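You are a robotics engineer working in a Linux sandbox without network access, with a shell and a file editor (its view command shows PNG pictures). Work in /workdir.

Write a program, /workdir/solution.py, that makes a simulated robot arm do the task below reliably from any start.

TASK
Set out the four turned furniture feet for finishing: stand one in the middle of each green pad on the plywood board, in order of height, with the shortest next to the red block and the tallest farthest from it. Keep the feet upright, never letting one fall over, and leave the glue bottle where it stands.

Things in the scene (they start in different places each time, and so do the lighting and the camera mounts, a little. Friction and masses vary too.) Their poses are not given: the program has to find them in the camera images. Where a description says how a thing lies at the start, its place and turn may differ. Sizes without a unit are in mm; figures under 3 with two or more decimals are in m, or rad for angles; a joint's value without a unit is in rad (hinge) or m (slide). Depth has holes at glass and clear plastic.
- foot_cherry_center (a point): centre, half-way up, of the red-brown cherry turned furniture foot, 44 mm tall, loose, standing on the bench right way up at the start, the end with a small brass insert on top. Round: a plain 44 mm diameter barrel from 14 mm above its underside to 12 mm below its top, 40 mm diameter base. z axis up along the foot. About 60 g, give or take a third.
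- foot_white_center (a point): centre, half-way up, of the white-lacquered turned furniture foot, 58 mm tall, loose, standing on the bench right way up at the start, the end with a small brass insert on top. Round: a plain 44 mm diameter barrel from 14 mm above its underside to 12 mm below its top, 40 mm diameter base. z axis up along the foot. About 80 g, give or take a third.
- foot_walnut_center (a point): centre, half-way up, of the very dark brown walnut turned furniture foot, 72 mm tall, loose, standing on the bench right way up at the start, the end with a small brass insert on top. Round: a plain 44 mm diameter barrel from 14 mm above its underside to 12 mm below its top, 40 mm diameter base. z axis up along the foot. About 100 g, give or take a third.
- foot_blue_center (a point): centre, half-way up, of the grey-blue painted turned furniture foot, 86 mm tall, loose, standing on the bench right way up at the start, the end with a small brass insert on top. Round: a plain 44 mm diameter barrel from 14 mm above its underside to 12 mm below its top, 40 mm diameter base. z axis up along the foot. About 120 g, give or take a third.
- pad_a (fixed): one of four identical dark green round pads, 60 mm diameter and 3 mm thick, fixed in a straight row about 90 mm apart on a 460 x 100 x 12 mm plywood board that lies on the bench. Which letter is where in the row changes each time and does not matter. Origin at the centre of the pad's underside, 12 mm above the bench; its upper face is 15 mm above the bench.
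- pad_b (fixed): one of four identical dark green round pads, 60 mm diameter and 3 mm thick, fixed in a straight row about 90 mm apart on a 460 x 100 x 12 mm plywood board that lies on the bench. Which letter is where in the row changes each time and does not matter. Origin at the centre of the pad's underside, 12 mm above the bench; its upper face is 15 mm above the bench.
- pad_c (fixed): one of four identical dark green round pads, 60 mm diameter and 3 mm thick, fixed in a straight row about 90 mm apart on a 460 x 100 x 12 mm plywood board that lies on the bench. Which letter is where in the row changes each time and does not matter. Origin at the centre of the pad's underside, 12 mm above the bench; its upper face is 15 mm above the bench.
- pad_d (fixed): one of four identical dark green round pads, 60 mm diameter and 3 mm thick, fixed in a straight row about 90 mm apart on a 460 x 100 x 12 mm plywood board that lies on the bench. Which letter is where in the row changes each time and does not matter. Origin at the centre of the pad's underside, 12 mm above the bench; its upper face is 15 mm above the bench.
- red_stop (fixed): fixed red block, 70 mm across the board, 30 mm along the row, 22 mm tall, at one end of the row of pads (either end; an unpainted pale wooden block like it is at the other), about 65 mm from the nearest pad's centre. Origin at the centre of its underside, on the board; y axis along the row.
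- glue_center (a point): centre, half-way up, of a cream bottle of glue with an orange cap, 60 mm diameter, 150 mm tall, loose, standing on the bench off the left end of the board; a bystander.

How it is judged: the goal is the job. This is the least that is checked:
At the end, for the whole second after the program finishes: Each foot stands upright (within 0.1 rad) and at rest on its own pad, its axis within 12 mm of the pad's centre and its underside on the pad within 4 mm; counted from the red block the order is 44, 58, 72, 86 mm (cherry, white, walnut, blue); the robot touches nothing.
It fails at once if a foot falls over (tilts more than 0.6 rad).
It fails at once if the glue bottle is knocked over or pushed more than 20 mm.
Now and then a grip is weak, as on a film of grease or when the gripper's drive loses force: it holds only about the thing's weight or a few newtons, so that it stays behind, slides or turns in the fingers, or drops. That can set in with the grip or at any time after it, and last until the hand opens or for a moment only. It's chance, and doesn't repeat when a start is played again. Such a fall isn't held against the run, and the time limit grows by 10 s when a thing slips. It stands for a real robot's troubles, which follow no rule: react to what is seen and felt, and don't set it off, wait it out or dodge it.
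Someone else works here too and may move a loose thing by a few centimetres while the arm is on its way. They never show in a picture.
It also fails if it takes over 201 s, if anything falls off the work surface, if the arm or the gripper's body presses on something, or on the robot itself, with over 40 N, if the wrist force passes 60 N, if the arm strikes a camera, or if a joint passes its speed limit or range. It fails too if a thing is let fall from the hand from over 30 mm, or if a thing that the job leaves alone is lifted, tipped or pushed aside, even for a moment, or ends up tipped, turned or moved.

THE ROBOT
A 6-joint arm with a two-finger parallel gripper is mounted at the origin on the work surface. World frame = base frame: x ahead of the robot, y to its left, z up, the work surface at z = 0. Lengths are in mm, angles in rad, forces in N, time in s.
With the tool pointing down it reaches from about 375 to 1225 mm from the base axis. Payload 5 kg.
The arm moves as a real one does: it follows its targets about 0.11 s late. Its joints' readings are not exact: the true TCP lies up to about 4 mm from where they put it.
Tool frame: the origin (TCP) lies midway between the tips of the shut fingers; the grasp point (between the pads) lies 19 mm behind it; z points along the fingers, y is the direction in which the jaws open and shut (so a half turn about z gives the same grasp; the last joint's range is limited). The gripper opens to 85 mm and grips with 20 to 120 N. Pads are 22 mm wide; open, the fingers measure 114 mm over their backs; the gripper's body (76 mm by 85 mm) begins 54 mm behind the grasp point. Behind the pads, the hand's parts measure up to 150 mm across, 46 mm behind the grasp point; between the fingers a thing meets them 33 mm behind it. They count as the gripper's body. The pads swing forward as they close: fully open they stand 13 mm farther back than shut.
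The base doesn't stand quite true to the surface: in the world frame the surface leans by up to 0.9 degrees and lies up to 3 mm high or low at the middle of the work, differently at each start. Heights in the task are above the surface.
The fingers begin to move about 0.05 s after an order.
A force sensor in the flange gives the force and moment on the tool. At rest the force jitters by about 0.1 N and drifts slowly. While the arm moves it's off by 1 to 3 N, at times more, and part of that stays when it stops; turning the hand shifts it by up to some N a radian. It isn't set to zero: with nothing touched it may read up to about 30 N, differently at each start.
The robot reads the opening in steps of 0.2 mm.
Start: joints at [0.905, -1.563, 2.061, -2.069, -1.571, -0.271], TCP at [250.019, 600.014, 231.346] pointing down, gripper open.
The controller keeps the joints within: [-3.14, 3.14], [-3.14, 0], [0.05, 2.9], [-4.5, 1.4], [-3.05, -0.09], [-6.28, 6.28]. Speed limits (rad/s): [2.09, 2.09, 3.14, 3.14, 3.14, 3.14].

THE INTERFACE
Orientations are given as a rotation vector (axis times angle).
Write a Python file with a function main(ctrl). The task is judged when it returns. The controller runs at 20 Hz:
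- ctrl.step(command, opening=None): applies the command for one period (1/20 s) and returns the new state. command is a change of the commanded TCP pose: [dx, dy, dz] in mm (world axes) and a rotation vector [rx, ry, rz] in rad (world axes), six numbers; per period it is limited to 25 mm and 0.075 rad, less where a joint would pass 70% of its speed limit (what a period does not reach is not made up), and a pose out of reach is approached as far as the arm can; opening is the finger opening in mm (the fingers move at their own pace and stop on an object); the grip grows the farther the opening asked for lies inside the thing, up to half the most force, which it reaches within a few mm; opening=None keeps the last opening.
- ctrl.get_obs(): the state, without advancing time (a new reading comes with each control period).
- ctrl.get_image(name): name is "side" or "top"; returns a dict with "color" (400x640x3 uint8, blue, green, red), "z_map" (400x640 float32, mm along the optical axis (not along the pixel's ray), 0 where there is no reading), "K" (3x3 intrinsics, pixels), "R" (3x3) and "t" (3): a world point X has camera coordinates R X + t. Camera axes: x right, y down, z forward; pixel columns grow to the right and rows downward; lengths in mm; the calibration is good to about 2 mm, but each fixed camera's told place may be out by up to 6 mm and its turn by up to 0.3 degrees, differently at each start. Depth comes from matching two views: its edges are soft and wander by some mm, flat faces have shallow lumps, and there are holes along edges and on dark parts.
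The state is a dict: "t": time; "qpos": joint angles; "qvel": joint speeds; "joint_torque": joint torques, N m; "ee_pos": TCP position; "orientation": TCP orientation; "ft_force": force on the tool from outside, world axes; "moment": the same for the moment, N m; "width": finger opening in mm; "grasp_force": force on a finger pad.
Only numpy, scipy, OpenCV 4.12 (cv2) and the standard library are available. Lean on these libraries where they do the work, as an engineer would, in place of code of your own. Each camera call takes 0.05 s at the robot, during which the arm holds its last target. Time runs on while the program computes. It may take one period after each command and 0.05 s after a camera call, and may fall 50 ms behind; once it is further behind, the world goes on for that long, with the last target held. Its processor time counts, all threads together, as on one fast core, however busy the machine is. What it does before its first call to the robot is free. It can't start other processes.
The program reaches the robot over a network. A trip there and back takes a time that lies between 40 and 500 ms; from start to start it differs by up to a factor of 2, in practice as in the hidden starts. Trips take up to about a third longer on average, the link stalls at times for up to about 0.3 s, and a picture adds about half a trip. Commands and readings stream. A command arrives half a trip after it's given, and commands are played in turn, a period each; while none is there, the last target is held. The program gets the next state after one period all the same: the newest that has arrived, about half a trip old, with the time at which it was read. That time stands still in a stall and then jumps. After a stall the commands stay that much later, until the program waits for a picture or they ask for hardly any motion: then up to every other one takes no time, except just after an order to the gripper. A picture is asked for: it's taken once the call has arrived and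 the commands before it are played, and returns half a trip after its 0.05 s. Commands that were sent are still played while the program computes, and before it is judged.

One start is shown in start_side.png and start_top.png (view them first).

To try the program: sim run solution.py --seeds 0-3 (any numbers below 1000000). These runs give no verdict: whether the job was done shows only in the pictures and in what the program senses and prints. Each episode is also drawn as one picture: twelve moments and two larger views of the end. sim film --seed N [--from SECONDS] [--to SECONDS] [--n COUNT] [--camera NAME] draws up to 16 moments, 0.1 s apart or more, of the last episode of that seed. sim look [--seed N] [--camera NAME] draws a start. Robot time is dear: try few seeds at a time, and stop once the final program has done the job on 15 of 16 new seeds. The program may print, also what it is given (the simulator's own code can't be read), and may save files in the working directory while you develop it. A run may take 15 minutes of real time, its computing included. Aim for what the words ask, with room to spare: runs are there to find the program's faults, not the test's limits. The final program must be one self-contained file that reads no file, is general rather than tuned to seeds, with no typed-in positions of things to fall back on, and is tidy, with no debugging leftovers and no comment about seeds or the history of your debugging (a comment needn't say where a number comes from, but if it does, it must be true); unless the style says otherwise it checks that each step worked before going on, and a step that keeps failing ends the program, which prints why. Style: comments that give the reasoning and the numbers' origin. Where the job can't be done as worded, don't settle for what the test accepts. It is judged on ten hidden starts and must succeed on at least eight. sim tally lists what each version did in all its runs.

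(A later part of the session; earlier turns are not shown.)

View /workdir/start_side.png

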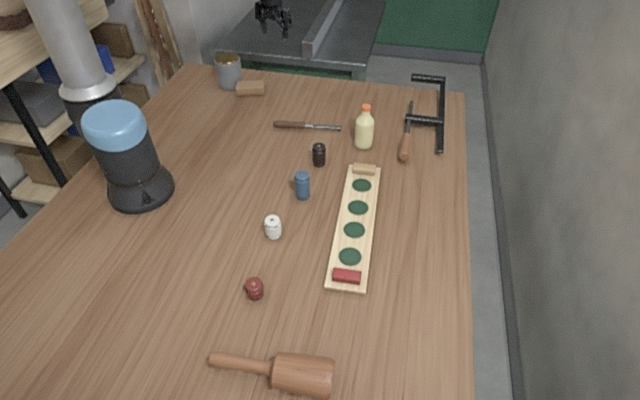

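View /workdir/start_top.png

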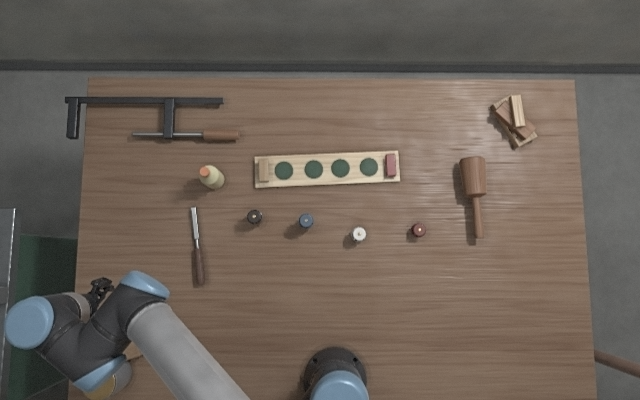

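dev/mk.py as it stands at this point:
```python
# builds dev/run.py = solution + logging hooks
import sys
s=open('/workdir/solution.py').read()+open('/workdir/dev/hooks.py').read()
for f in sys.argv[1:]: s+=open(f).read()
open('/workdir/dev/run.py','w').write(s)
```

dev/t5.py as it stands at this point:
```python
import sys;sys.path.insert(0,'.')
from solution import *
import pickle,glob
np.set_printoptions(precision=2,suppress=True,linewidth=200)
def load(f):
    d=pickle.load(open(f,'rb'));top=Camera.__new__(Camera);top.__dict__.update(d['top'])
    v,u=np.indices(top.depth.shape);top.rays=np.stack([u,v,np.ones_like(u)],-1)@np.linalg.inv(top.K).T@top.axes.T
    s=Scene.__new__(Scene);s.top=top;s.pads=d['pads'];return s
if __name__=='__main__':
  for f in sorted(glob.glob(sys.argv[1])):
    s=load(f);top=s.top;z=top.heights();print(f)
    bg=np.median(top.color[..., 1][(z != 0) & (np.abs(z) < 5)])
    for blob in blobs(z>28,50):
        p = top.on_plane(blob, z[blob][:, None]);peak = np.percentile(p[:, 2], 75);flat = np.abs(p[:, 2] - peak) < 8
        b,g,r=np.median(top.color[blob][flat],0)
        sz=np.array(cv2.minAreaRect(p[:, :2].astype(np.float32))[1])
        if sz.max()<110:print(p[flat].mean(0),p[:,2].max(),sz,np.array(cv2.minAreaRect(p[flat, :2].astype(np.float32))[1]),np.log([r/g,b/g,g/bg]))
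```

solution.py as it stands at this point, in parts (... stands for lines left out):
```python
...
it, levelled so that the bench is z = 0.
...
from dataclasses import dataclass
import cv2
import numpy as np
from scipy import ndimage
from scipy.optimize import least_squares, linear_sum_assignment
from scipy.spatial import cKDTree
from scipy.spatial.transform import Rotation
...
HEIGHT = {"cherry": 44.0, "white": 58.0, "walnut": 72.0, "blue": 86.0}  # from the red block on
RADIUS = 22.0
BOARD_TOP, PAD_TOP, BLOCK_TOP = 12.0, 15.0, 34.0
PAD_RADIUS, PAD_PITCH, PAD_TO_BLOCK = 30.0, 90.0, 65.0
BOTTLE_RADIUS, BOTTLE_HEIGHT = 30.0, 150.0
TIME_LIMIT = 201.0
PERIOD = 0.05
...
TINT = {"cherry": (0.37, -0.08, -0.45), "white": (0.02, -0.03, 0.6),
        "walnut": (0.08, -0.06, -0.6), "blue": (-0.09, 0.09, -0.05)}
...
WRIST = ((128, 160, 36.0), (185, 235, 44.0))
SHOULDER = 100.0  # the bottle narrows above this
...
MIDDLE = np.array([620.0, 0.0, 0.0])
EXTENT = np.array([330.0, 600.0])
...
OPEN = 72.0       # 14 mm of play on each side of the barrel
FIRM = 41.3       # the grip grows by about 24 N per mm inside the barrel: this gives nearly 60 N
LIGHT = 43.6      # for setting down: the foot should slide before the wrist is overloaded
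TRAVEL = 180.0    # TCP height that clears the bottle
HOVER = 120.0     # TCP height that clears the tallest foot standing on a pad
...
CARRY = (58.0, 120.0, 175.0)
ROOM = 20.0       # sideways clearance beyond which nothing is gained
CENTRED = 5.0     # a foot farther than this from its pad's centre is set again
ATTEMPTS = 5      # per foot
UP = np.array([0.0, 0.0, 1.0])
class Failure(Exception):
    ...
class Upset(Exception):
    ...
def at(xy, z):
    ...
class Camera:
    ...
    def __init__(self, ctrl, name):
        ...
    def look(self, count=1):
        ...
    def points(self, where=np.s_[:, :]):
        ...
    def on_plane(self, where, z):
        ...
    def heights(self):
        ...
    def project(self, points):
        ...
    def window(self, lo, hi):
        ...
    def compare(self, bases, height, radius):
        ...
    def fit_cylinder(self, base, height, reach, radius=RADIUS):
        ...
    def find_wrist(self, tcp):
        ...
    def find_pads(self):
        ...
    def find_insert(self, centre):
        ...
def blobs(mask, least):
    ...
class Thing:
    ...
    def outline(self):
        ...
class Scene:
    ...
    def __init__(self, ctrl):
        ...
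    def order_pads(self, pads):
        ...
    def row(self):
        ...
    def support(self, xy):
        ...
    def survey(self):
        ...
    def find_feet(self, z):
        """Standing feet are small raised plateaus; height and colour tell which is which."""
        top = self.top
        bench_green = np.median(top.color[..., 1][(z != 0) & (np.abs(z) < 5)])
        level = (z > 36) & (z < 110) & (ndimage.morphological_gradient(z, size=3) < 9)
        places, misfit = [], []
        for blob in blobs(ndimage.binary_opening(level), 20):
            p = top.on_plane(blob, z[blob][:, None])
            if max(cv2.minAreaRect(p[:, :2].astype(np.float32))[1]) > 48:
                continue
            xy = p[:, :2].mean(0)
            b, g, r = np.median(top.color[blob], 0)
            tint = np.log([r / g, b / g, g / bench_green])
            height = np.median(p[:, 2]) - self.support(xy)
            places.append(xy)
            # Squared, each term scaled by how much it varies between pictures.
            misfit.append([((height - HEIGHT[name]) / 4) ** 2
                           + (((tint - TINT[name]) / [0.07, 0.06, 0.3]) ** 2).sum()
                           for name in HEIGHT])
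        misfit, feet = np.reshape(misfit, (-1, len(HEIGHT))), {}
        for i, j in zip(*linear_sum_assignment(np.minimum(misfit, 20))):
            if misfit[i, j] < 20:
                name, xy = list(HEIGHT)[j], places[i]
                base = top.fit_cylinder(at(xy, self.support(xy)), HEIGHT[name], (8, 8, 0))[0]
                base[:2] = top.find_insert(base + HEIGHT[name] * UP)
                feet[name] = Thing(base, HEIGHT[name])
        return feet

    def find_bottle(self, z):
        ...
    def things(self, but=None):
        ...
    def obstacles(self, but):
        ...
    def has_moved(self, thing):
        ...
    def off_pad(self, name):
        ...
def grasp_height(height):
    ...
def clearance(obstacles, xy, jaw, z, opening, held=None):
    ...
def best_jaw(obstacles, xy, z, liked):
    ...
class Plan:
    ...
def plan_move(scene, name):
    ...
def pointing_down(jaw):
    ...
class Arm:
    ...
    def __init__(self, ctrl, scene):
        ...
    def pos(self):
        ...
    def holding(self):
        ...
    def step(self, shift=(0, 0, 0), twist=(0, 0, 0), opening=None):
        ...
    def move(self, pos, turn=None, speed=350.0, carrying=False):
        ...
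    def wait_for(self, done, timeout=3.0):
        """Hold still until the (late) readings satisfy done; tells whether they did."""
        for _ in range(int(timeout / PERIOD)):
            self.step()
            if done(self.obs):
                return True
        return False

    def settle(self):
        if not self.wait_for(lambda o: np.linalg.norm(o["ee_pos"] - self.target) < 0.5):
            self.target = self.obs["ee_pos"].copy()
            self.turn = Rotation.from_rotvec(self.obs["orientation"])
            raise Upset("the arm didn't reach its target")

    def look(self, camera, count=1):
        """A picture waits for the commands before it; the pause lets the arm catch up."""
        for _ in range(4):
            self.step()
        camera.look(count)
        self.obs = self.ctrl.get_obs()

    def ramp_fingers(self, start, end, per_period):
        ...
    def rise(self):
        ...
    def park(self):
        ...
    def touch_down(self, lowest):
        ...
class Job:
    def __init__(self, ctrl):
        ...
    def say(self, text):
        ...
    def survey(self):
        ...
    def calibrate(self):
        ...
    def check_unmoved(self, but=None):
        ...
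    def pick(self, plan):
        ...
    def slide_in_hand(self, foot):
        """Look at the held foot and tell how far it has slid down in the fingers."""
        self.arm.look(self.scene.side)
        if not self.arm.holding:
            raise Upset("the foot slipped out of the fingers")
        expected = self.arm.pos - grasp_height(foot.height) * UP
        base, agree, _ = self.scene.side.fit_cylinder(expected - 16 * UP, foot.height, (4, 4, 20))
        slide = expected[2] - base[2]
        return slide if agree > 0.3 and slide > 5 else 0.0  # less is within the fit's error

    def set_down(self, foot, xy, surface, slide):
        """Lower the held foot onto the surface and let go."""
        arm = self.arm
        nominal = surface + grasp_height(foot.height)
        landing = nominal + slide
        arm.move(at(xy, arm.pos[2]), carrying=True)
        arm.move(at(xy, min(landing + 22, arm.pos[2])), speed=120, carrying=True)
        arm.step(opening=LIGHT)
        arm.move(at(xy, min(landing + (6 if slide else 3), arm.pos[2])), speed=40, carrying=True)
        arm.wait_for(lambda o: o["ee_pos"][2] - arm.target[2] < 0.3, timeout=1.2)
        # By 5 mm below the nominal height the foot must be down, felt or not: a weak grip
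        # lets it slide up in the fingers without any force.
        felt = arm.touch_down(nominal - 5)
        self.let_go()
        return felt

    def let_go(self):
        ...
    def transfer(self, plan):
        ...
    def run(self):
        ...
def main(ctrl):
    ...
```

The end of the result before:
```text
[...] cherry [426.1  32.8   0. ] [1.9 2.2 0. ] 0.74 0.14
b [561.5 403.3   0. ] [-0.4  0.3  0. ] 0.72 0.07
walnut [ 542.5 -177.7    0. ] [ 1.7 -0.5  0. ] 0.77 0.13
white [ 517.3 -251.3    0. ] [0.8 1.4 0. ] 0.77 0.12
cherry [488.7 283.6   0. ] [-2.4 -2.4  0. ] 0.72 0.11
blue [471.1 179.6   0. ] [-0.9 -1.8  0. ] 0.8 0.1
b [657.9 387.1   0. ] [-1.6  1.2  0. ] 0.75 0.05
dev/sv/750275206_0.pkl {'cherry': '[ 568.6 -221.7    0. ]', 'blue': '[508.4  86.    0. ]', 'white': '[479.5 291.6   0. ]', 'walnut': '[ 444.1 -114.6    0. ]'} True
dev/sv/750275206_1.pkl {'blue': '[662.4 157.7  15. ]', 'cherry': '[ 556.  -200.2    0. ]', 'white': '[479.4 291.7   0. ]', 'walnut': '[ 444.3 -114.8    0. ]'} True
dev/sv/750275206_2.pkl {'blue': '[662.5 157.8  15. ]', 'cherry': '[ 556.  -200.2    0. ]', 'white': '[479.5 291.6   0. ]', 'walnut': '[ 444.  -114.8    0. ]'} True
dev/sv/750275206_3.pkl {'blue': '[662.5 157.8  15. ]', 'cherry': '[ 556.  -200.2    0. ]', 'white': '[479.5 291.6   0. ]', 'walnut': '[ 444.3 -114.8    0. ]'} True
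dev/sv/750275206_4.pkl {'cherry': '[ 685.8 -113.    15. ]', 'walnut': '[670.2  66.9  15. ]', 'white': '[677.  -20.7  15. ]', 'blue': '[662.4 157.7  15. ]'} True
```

```bash
cd /workdir; sed -i 's/level = (z > 36)/level = (z > 30)/' solution.py; cat >> dev/hooks.py <<'E'
_ST={'op':85,'n':0,'last':None}
def _st(s,a,r):
    o=s.obs
    cur=(round(o['grasp_force']/15),round(o['width']))
    if _ST.get('firm') and cur!=_ST['last'] and (o['grasp_force']<40): print('   weak?',o['t'],round(o['grasp_force'],1),o['width'],o['ee_pos'])
    _ST['last']=cur
_wrap(Arm,'step',_st)
_wrap(Job,'pick',lambda s,a,r:_ST.update(firm=True))
_o=Job.set_down
def _sd(s,*a):
    _ST['firm']=False;return _o(s,*a)
Job.set_down=_sd
_wrap(Job,'say',lambda s,a,r:_ST.update(firm=False))
E
python3 dev/mk.py; sim run dev/run.py --seeds 4-11 > dev/log1; grep -v -e '   off' -e 'slide 0.0' -e 'touch True' -e 'set down' -e drawn dev/log1; grep -e 'slide 0.0' dev/log1 | awk '{print}' | sort -k6 | head -0; grep touch dev/log1 | awk '{printf "%s ",$5}'
```

```text
seed 4: ran (70.99 s, 0.05 s of it while the program computed)
  peaks (forces smoothed over 0.04 s; joint_speed as a share of its limit): {'wrist_N': 14.19, 'joint_speed': 0.4}
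  printed:
       survey {'walnut': '[521.1  -4.3   0. ]', 'white': '[496.8 -98.6   0. ]', 'blue': '[427.8 338.6   0. ]', 'cherry': '[426.1  32.8   0. ]'} True
       id 625567557
       weak? 54.6833 22.4 43.29 [433.9 336.7  47.8]
       weak? 54.7333 20.7 43.512 [433.9 336.7  47.7]
       survey {'blue': '[662.8 -84.7  15. ]', 'walnut': '[641.9   4.8  15. ]', 'white': '[626.7  87.6  15. ]', 'cherry': '[603.8 180.3  15. ]'} True
      69.5 s  done; mm from the pads' centres: cherry 2.7, white 3.0, walnut 2.8, blue 2.5
seed 5: ran (74.33 s, 0.05 s of it while the program computed)
  peaks (forces smoothed over 0.04 s; joint_speed as a share of its limit): {'wrist_N': 13.93, 'joint_speed': 0.42}
  printed:
       survey {'walnut': '[ 542.5 -177.7    0. ]', 'white': '[ 517.3 -251.3    0. ]', 'cherry': '[488.7 283.6   0. ]', 'blue': '[471.1 179.6   0. ]'} True
       id 570458028
       survey {'blue': '[659.6 172.5  15. ]', 'walnut': '[657.1  75.2  15. ]', 'white': '[657.6 -15.3  15. ]', 'cherry': '[ 653.6 -102.1   15. ]'} True
      72.9 s  done; mm from the pads' centres: cherry 1.2, white 1.6, walnut 1.5, blue 1.3
seed 6: ran (89.27 s, 0.07 s of it while the program computed)
  peaks (forces smoothed over 0.04 s; joint_speed as a share of its limit): {'wrist_N': 12.17, 'joint_speed': 0.51}
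  printed:
       survey {'walnut': '[560. 349.   0.]', 'cherry': '[478.4  12.    0. ]', 'white': '[ 484.5 -135.6    0. ]', 'blue': '[ 414.1 -215.5    0. ]'} True
       id 862378825
       weak? 24.45 8.9 43.734 [ 488.  -135.9   42.7]
       weak? 24.5083 5.0 43.734 [ 488.1 -136.    49.2]
       slide 6.9 [-0.6  1.8 -6.9] 0.79 0.06 57
       survey {'blue': '[667.6 -62.1  15. ]', 'walnut': '[648.3  31.3  15. ]', 'white': '[634.2 116.4  15. ]', 'cherry': '[612.6 204.3  15. ]'} True
       survey {'blue': '[667.7 -62.2  15. ]', 'walnut': '[648.7  26.   15. ]', 'white': '[634.2 116.5  15. ]', 'cherry': '[612.4 204.4  15. ]'} True
      87.9 s  done; mm from the pads' centres: cherry 3.3, white 0.6, walnut 1.6, blue 0.2
seed 7: ran (69.75 s, 0.06 s of it while the program computed)
  peaks (forces smoothed over 0.04 s; joint_speed as a share of its limit): {'wrist_N': 10.83, 'joint_speed': 0.43}
  printed:
       survey {'blue': '[584.1 302.7   0. ]', 'cherry': '[ 579.  -133.5    0. ]', 'white': '[540.1 141.4   0. ]', 'walnut': '[ 393.1 -327.9    0. ]'} True
       id 196123848
       survey {'blue': '[703.6  84.6  15. ]', 'walnut': '[697.6  -6.9  15. ]', 'white': '[688.6 -93.6  15. ]', 'cherry': '[ 685.6 -179.2   15. ]'} True
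      68.3 s  done; mm from the pads' centres: cherry 3.1, white 2.2, walnut 2.6, blue 2.0
seed 8: ran (78.49 s, 0.06 s of it while the program computed)
  peaks (forces smoothed over 0.04 s; joint_speed as a share of its limit): {'wrist_N': 16.03, 'joint_speed': 0.57}; upsets: ['foot_cherry was moved 16 mm at 19.8 s']
  printed:
       survey {'white': '[481.8 213.8   0. ]', 'walnut': '[ 465.8 -100.2    0. ]', 'cherry': '[ 453.2 -251.3    0. ]', 'blue': '[437.   66.9   0. ]'} True
       id 461752068
       MOVED 44.0 [11.7 14.4  0. ] 0.79 0.09
      21.0 s  cherry: something has been moved
       survey {'blue': '[611.3 191.6  15. ]', 'white': '[481.7 213.7   0. ]', 'walnut': '[ 465.8 -100.2    0. ]', 'cherry': '[ 461.9 -238.6    0. ]'} True
       weak? 34.95 10.1 43.512 [ 462.4 -235.1   10.7]
       weak? 49.6833 37.0 43.068000000000005 [467.9 -95.7  33.2]
       weak? 64.775 20.6 43.29 [484.9 219.   39.1]
       weak? 64.8583 7.8 43.734 [485.  219.1  48.3]
       slide 5.7 [-0.3 -0.3 -5.7] 0.73 0.13 57
       survey {'cherry': '[642.6 -82.9  15. ]', 'white': '[633.6   5.4  15. ]', 'walnut': '[621.1  94.   15. ]', 'blue': '[611.3 191.6  15. ]'} True
      77.1 s  done; mm from the pads' centres: cherry 1.5, white 1.1, walnut 2.9, blue 1.9
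seed 9: ran (75.2 s, 0.11 s of it while the program computed)
  peaks (forces smoothed over 0.04 s; joint_speed as a share of its limit): {'wrist_N': 14.11, 'joint_speed': 0.48}; upsets: ['foot_cherry was moved 22 mm at 4.6 s']
  printed:
       survey {'walnut': '[ 588.9 -213.8    0. ]', 'white': '[545.8 328.2   0. ]', 'cherry': '[528.1 -86.6   0. ]', 'blue': '[493.3  94.1   0. ]'} True
       id 822015925
       MOVED 44.0 [-17.  -12.6   0. ] 0.81 0.04
       5.9 s  cherry: something has been moved
       survey {'walnut': '[ 589.  -213.7    0. ]', 'white': '[545.8 328.3   0. ]', 'cherry': '[509.6 -97.1   0. ]', 'blue': '[493.3  94.1   0. ]'} True
       weak? 17.0917 29.3 43.068000000000005 [488.3  92.6  48.6]
       weak? 17.1667 21.0 43.29 [488.3  92.6  52.8]
       survey {'cherry': '[684.4 -79.5  15. ]', 'white': '[667.3  -0.3  15. ]', 'walnut': '[645.1  88.1  15. ]', 'blue': '[619.8 185.1  15. ]'} True
      73.7 s  done; mm from the pads' centres: cherry 1.8, white 1.3, walnut 0.4, blue 1.9
seed 10: ran (69.09 s, 0.07 s of it while the program computed)
  peaks (forces smoothed over 0.04 s; joint_speed as a share of its limit): {'wrist_N': 14.52, 'joint_speed': 0.46}
  printed:
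       survey {'blue': '[498.2 218.3   0. ]', 'white': '[462.3  20.3   0. ]', 'walnut': '[ 449.8 -241.6    0. ]', 'cherry': '[421.  -88.7   0. ]'} True
       id 287979410
       survey {'cherry': '[605.4 144.8  15. ]', 'white': '[595.8  49.8  15. ]', 'walnut': '[582.7 -36.4  15. ]', 'blue': '[ 568.9 -126.1   15. ]'} True
      67.7 s  done; mm from the pads' centres: cherry 3.1, white 2.4, walnut 1.1, blue 2.9
seed 11: ran (69.38 s)
  peaks (forces smoothed over 0.04 s; joint_speed as a share of its limit): {'wrist_N': 13.72, 'joint_speed': 0.5}
  printed:
       survey {'white': '[536.4 241.8   0. ]', 'blue': '[525.5 -91.3   0. ]', 'walnut': '[469.1  86.2   0. ]', 'cherry': '[ 404.  -251.1    0. ]'} True
       id 82767377
       weak? 54.9167 24.2 43.29 [545.9 242.5  75.1]
       weak? 55.1083 22.5 43.29 [545.9 242.5  75.1]
       survey {'blue': '[630.   39.1  15. ]', 'walnut': '[633.4 -46.3  15. ]', 'white': '[ 632.8 -131.5   15. ]', 'cherry': '[ 631.2 -221.1   15. ]'} True
      68.0 s  done; mm from the pads' centres: cherry 1.9, white 0.6, walnut 0.6, blue 2.9
8 run
0.6 0.5 0.3 1.6 0.6 -0.0 -0.0 1.1 0.5 4.8 0.2 -0.6 0.0 0.2 0.1 0.3 0.0 1.1 1.0 1.1 3.3 0.5 0.7 -0.2 0.9 0.6 -0.1 0.1 1.7 1.0 0.9 0.4 0.8
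```

```bash
cd /workdir; awk '/^seed 6: /,/^seed 7: /' dev/log1;  awk '/^seed 8: /,/^seed 9: /' dev/log1 | tail -14; sim film --seed 6 --from 23.5 --to 36 --n 12 --camera side
```

```text
seed 6: ran (89.27 s, 0.07 s of it while the program computed)
  peaks (forces smoothed over 0.04 s; joint_speed as a share of its limit): {'wrist_N': 12.17, 'joint_speed': 0.51}
  printed:
       survey {'walnut': '[560. 349.   0.]', 'cherry': '[478.4  12.    0. ]', 'white': '[ 484.5 -135.6    0. ]', 'blue': '[ 414.1 -215.5    0. ]'} True
       id 862378825
       off [-2.8  0.1]
       slide 0.0 [-1.7  1.1 -2.5] 0.73 0.15 54
       slide 0.0 [-0.5  2.4 -1.2] 0.74 0.12 54
       off [-3.5 -1.9]
       touch True above nominal 0.5 grip 9 t 15.9667
      17.6 s  cherry: set down
       off [-3.2  0.3]
       weak? 24.45 8.9 43.734 [ 488.  -135.9   42.7]
       weak? 24.5083 5.0 43.734 [ 488.1 -136.    49.2]
       slide 0.0 [ 0.4  2.9 -4.3] 0.63 0.06 57
       slide 6.9 [-0.6  1.8 -6.9] 0.79 0.06 57
       off [-3.5 -1.3]
       touch True above nominal 4.8 grip 10 t 33.1
      34.7 s  white: set down
       off [-2.9  0.6]
       slide 0.0 [-0.3  0.7  0.9] 0.76 0.05 61
       slide 0.0 [-0.5 -0.1 -1.4] 0.8 0.08 61
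       off [-3.5 -0.2]
       touch True above nominal 0.2 grip 11 t 48.1333
      49.6 s  blue: set down
       off [-3.6  0.6]
       slide 0.0 [ 1.3 -0.   4.7] 0.34 0.06 61
       slide 0.0 [ 0.5  4.5 -0.1] 0.79 0.05 61
       off [-3.8 -0.3]
       touch True above nominal -0.6 grip 12 t 65.1333
      66.7 s  walnut: set down
       survey {'blue': '[667.6 -62.1  15. ]', 'walnut': '[648.3  31.3  15. ]', 'white': '[634.2 116.4  15. ]', 'cherry': '[612.6 204.3  15. ]'} True
       off [-3.3 -0.7]
       slide 0.0 [ 0.7  0.4 -1.8] 0.78 0.1 61
       slide 0.0 [-0.1  1.  -2.5] 0.76 0.11 61
       off [-2.9 -0.2]
       touch True above nominal 0.0 grip 11 t 82.775
      84.3 s  walnut: set down
       survey {'blue': '[667.7 -62.2  15. ]', 'walnut': '[648.7  26.   15. ]', 'white': '[634.2 116.5  15. ]', 'cherry': '[612.4 204.4  15. ]'} True
      87.9 s  done; mm from the pads' centres: cherry 3.3, white 0.6, walnut 1.6, blue 0.2
seed 7: ran (69.75 s, 0.06 s of it while the program computed)
       off [-1.5 -5. ]
       touch True above nominal 1.1 grip 11 t 56.675
      58.3 s  walnut: set down
       off [-3.  -5.2]
       weak? 64.775 20.6 43.29 [484.9 219.   39.1]
       weak? 64.8583 7.8 43.734 [485.  219.1  48.3]
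       slide 5.7 [-0.3 -0.3 -5.7] 0.73 0.13 57
       slide 0.0 [-0.9  1.6 -4.1] 0.74 0.13 57
       off [-2.  -5.5]
       touch True above nominal 3.3 grip 11 t 71.6833
      73.3 s  white: set down
       survey {'cherry': '[642.6 -82.9  15. ]', 'white': '[633.6   5.4  15. ]', 'walnut': '[621.1  94.   15. ]', 'blue': '[611.3 191.6  15. ]'} True
      77.1 s  done; mm from the pads' centres: cherry 1.5, white 1.1, walnut 2.9, blue 1.9
seed 9: ran (75.2 s, 0.11 s of it while the program computed)
picture: /workdir/pics/part_0_6.png
```

View /workdir/pics/part_0_6.png

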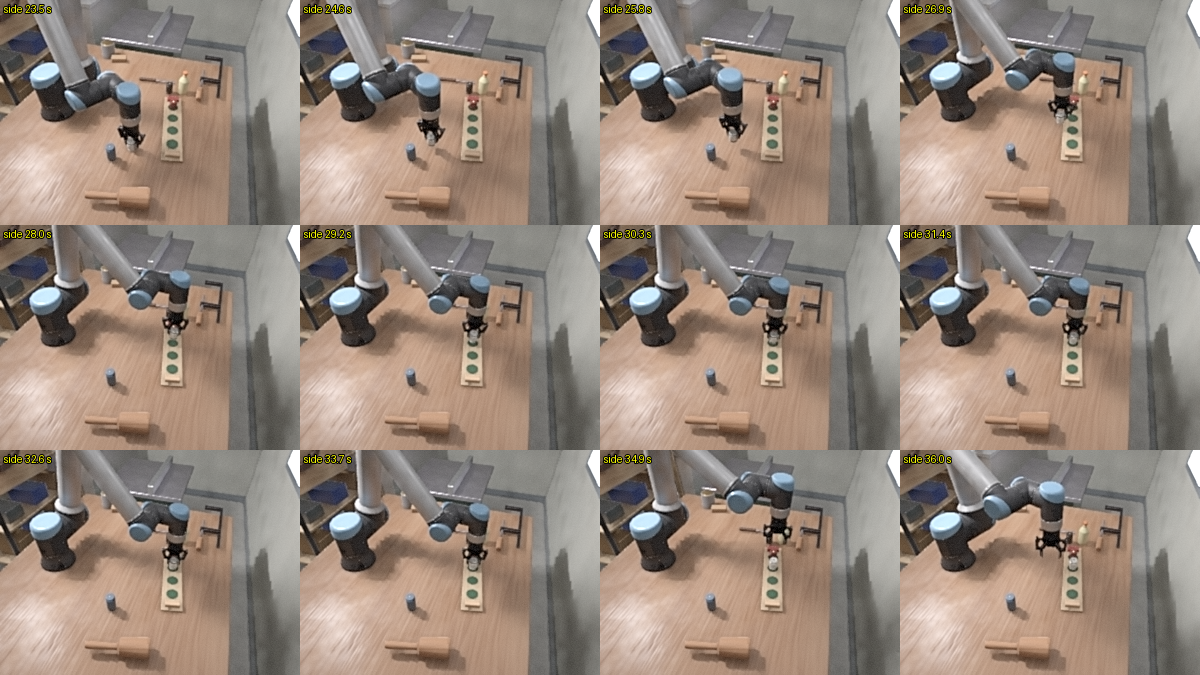

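```bash
cd /workdir; python3 - <<'E'
s=open('solution.py').read()
def rep(a,b):
    global s
    assert s.count(a)==1,a
    s=s.replace(a,b)
rep('''        slide = expected[2] - base[2]
        return slide if agree > 0.3 and slide > 5 else 0.0  # less is within the fit's error
''','''        return max(expected[2] - base[2], 0.0) if agree > 0.3 else 0.0
''')
rep("landing + (6 if slide else 3)","landing + 3")
rep("By 5 mm below","By 4 mm below");rep("nominal - 5)","nominal - 4)")
a=s.index("    def settle(");b=s.index("    def look(self, camera")
s=s[:a]+s[b:]
open('solution.py','w').write(s)
E
sed -i 's/a\[0\]-5,1/a[0]-4,1/' dev/hooks.py
cat > dev/inj.py <<'E'

_N={'t':0,'k':0,'until':0,'op':85,'arm':None}
_tr=Job.transfer
def _t(s,p):
    _N['t']+=1;_N['plan']=p;_N['done']=False;_N['start']=s.scene.feet[p.name].base.copy();return _tr(s,p)
Job.transfer=_t
_step=Arm.step
def _s(s,shift=(0,0,0),twist=(0,0,0),opening=None):
    _N['k']+=1
    if opening is not None:_N['op']=opening
    if _N['op']==FIRM and not _N['done']:
        d=np.linalg.norm(s.pos[:2]-_N['start'][:2]);e=np.linalg.norm(s.pos[:2]-_N['plan'].route[-1][0])
        t=_N['t']
        if (t==1 and shift[2]>.1) or (t==2 and d>45) or (t==4 and e<75) or (t==6 and e<60):
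            _N['done']=True;_N['until']=_N['k']+(14 if t==1 else 6);print('   INJECT',t,s.obs['t'])
    return _step(s,shift,twist,45 if _N['k']<_N['until'] else _N['op'])
Arm.step=_s
_sd2=Job.set_down
def _sd3(s,foot,xy,surf,slide):
    return _sd2(s,foot,xy,surf+(-0 if _N['t']!=3 else 0),slide-(9 if _N['t']==3 else 0))
Job.set_down=_sd3
E
python3 dev/mk.py dev/inj.py; sim run dev/run.py --seeds 10-11 | grep -v -e '   off' -e weak
```

```text
seed 10: ran (69.03 s)
  peaks (forces smoothed over 0.04 s; joint_speed as a share of its limit): {'wrist_N': 27.38, 'joint_speed': 0.48}
  printed:
       survey {'blue': '[498.2 218.3   0. ]', 'white': '[462.3  20.3   0. ]', 'walnut': '[ 449.8 -241.6    0. ]', 'cherry': '[421.  -88.7   0. ]'} True
       id 174150682
       INJECT 1 9.4667
      11.0 s  white: the foot slipped out of the fingers
       survey {'blue': '[498.2 218.1   0. ]', 'white': '[462.4  20.5   0. ]', 'walnut': '[ 449.6 -241.6    0. ]', 'cherry': '[421.1 -88.7   0. ]'} True
       slide 0.3 [-1.3  2.6 -0.3] 0.68 0.09 61
       INJECT 2 24.45
      25.8 s  white: the foot slipped out of the fingers
       survey {'blue': '[498.2 218.4   0. ]', 'white': '[510.6  38.8   0. ]', 'walnut': '[ 449.6 -241.6    0. ]', 'cherry': '[421.2 -88.7   0. ]'} True
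       slide 0.0 [0.5 2.8 3.7] 0.48 0.01 61
       slide 0.7 [-2.7  4.8 -0.7] 0.74 0.08 61
       touch False above nominal -5.3 grip 14 t 43.0583
      44.7 s  white: the foot wasn't felt to land
       survey {'white': '[596.9  52.5  15. ]', 'blue': '[498.1 218.4   0. ]', 'walnut': '[ 449.5 -241.6    0. ]', 'cherry': '[421.1 -88.7   0. ]'} True
       slide 0.0 [-2.1  0.7  1.6] 0.63 0.03 61
       INJECT 4 59.925
      61.1 s  walnut: the foot slipped out of the fingers
       survey {'white': '[596.9  52.3  15. ]', 'blue': '[498.2 218.2   0. ]', 'cherry': '[421.1 -88.8   0. ]'} True
       survey {'white': '[596.8  52.5  15. ]', 'blue': '[498.2 218.3   0. ]', 'cherry': '[421.1 -88.7   0. ]'} True
       survey {'white': '[596.9  52.5  15. ]', 'blue': '[498.1 218.2   0. ]', 'cherry': '[421.1 -88.8   0. ]'} True
    stopped: not found standing: walnut
seed 11: ran (143.05 s, 0.06 s of it while the program computed)
  peaks (forces smoothed over 0.04 s; joint_speed as a share of its limit): {'wrist_N': 18.37, 'joint_speed': 0.63}
  printed:
       survey {'white': '[536.4 241.8   0. ]', 'blue': '[525.5 -91.3   0. ]', 'walnut': '[469.1  86.2   0. ]', 'cherry': '[ 404.  -251.1    0. ]'} True
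       id 105160001
       INJECT 1 10.4333
      11.9 s  cherry: the foot slipped out of the fingers
       survey {'white': '[536.3 241.8   0. ]', 'blue': '[525.5 -91.3   0. ]', 'walnut': '[469.1  86.2   0. ]', 'cherry': '[ 401.4 -251.     0. ]'} True
       slide 0.4 [-1.8  1.5 -0.4] 0.67 0.05 52
       INJECT 2 27.525
      28.4 s  cherry: the foot slipped out of the fingers
       survey {'white': '[536.3 241.8   0. ]', 'blue': '[525.5 -91.3   0. ]', 'walnut': '[469.1  86.2   0. ]', 'cherry': '[ 450.4 -241.9    0. ]'} True
       slide 0.0 [-1.5  3.3  1. ] 0.65 0.04 52
       slide 1.8 [-1.6  3.8 -1.8] 0.72 0.07 52
       touch False above nominal -4.2 grip 10 t 48.3083
      50.0 s  cherry: the foot wasn't felt to land
       survey {'cherry': '[ 631.7 -221.4   15. ]', 'white': '[536.3 241.8   0. ]', 'blue': '[525.4 -91.2   0. ]', 'walnut': '[469.1  86.2   0. ]'} True
       slide 0.7 [-0.6  2.2 -0.7] 0.77 0.06 58
       INJECT 4 63.925
      65.3 s  walnut: the foot slipped out of the fingers
       survey {'cherry': '[ 631.5 -221.4   15. ]', 'walnut': '[588.1 -11.   12. ]', 'white': '[536.4 241.8   0. ]', 'blue': '[525.5 -91.2   0. ]'} True
      78.6 s  walnut: the foot slipped out of the fingers
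       survey {'cherry': '[ 631.4 -221.5   15. ]', 'walnut': '[587.  -11.5   0. ]', 'white': '[536.3 241.4   0. ]', 'blue': '[526.  -91.1   0. ]'} True
       INJECT 6 90.225
       slide 0.0 [-0.6  3.4  8.3] 0.65 0.12 61
       slide 0.0 [-1.6  2.9  8.3] 0.7 0.07 61
       touch False above nominal -4.0 grip 14 t 97.85
      99.5 s  walnut: the foot wasn't felt to land
       survey {'walnut': '[631.7 -46.6  15. ]', 'cherry': '[ 631.3 -221.5   15. ]', 'white': '[536.3 241.4   0. ]', 'blue': '[526.  -91.2   0. ]'} True
       slide 0.0 [-1.1  3.   0.1] 0.76 0.08 58
       slide 1.5 [-1.1  2.  -1.5] 0.77 0.1 58
       touch True above nominal 0.5 grip 10 t 118.5167
     120.1 s  blue: set down
       slide 2.0 [-3.6  0.5 -2. ] 0.79 0.07 58
       slide 2.6 [ 0.5  4.3 -2.6] 0.73 0.08 58
       touch True above nominal 0.7 grip 10 t 135.8083
     137.5 s  white: set down
       survey {'blue': '[630.4  38.8  15. ]', 'walnut': '[631.8 -46.5  15. ]', 'cherry': '[ 631.5 -221.4   15. ]', 'white': '[ 632.7 -131.5   15. ]'} True
     141.6 s  done; mm from the pads' centres: cherry 1.5, white 0.5, walnut 1.3, blue 2.7
seed 10 drawn, picture: /workdir/pics/film_25_10.png
seed 11 drawn, picture: /workdir/pics/film_25_11.png
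2 run
```

View /workdir/pics/film_25_10.png

```bash
cd /workdir; sim film --seed 11 --from 74 --to 81 --n 12 --camera side
```

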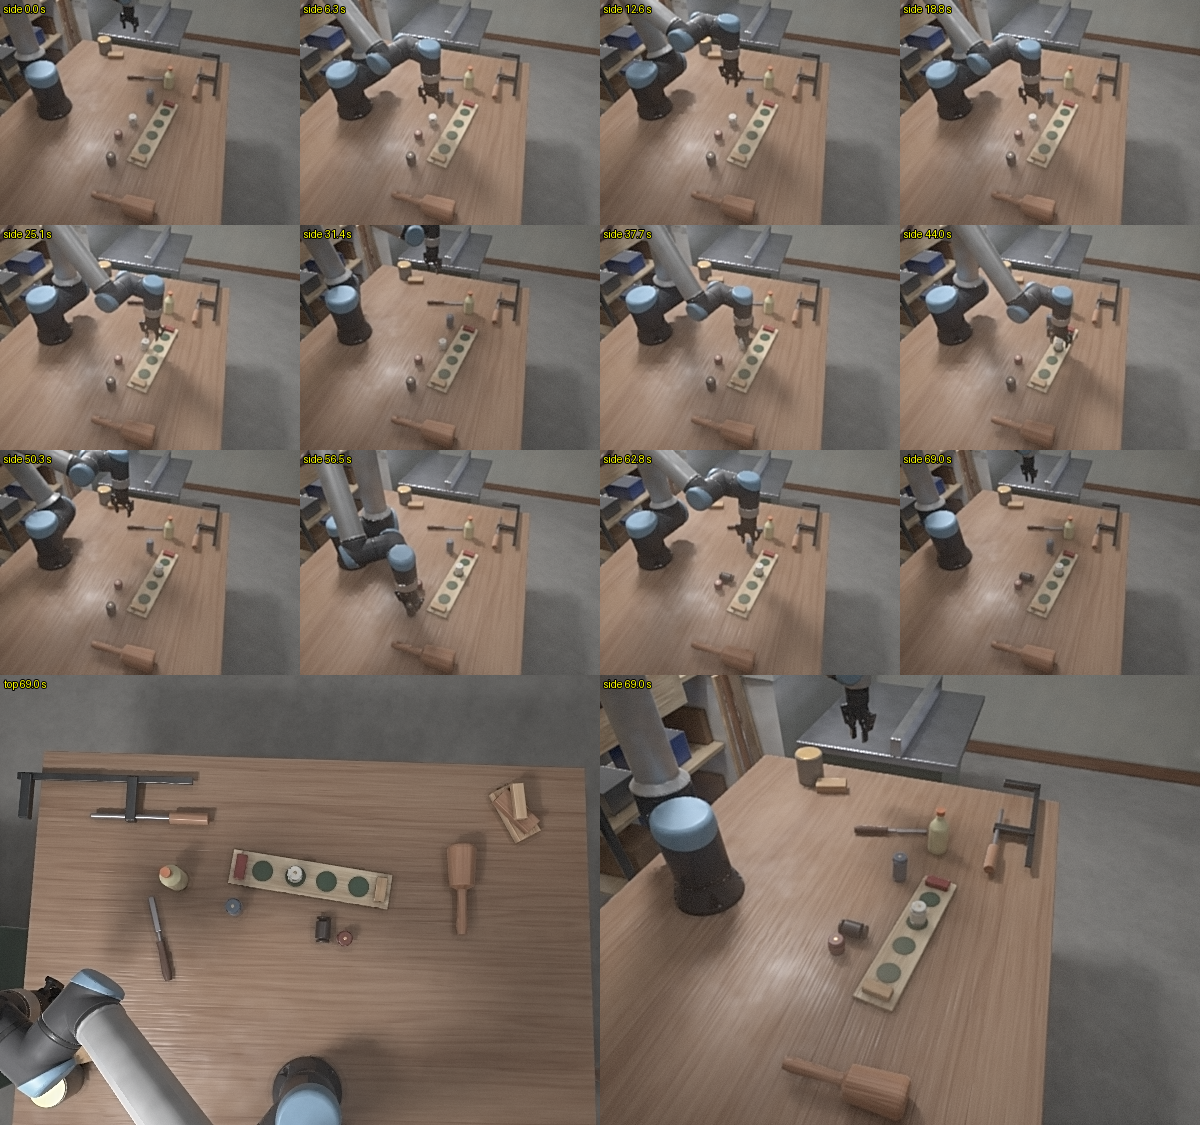

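```text
picture: /workdir/pics/part_1_11.png
```

View /workdir/pics/part_1_11.png

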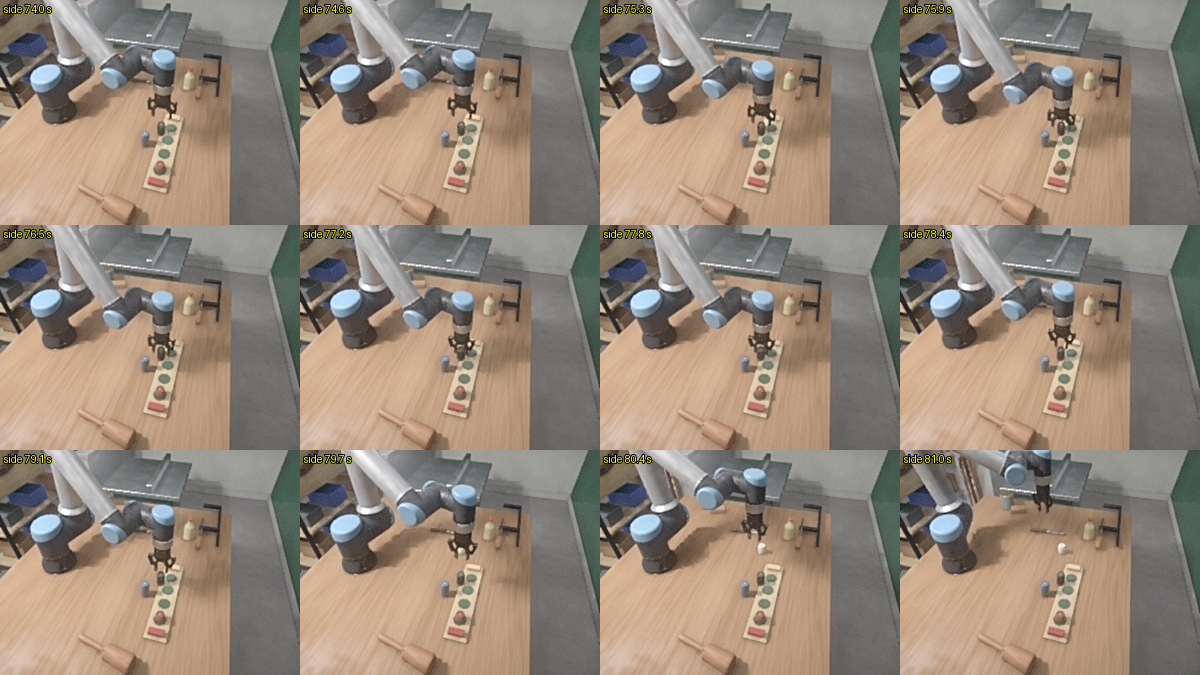

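```bash
cd /workdir; cat > dev/t7.py <<'E'
import sys;sys.path.insert(0,'dev')
from t5 import *
R={n:[] for n in HEIGHT}
for f in sorted(glob.glob('dev/sv/*')):
    s=load(f);s.survey();t=s.top
    for n,x in s.feet.items():
        c=x.base+x.height*UP;win=t.window(c-[24,24,0],c+[24,24,0]);xy=t.on_plane(win,c[2])[...,:2];p=t.color[win]
        sp=np.linalg.norm(cv2.GaussianBlur(p,(0,0),.7)-cv2.medianBlur(p,5),axis=-1)*(np.linalg.norm(xy-c[:2],axis=-1)<9)
        b,a,th=t.fit_cylinder(x.base,x.height,(8,8,0))
        R[n].append([sp.max(),a,th,np.linalg.norm(b-x.base)])
for n in R: print(n,np.min(R[n],0),np.median(R[n],0),np.max(R[n],0))
s=load(sorted(glob.glob('dev/sv/174150682_*'))[-1]);z=s.top.heights();sl=np.s_[150:260,200:420]
cv2.imwrite('dev/a.png',cv2.resize(np.vstack([s.top.color[sl].clip(0,255).astype(np.uint8),cv2.applyColorMap(np.clip(z[sl]*3,0,255).astype(np.uint8),cv2.COLORMAP_TURBO)]),None,fx=5,fy=5,interpolation=cv2.INTER_CUBIC))
E
python3 dev/t7.py
```

View /workdir/dev/a.png

```text
cherry [56.51  0.59  0.12  0.36] [94.65  0.64  0.16  1.86] [138.25   0.71   0.25   5.47]
white [47.23  0.54  0.1   0.57] [85.64  0.66  0.17  1.8 ] [135.37   0.74   0.29   4.62]
walnut [66.56  0.43  0.09  0.14] [105.12   0.66   0.18   1.41] [145.27   0.73   0.23   4.76]
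blue [27.64  0.57  0.1   0.41] [66.41  0.67  0.18  2.01] [130.72   0.73   0.25   3.14]
```

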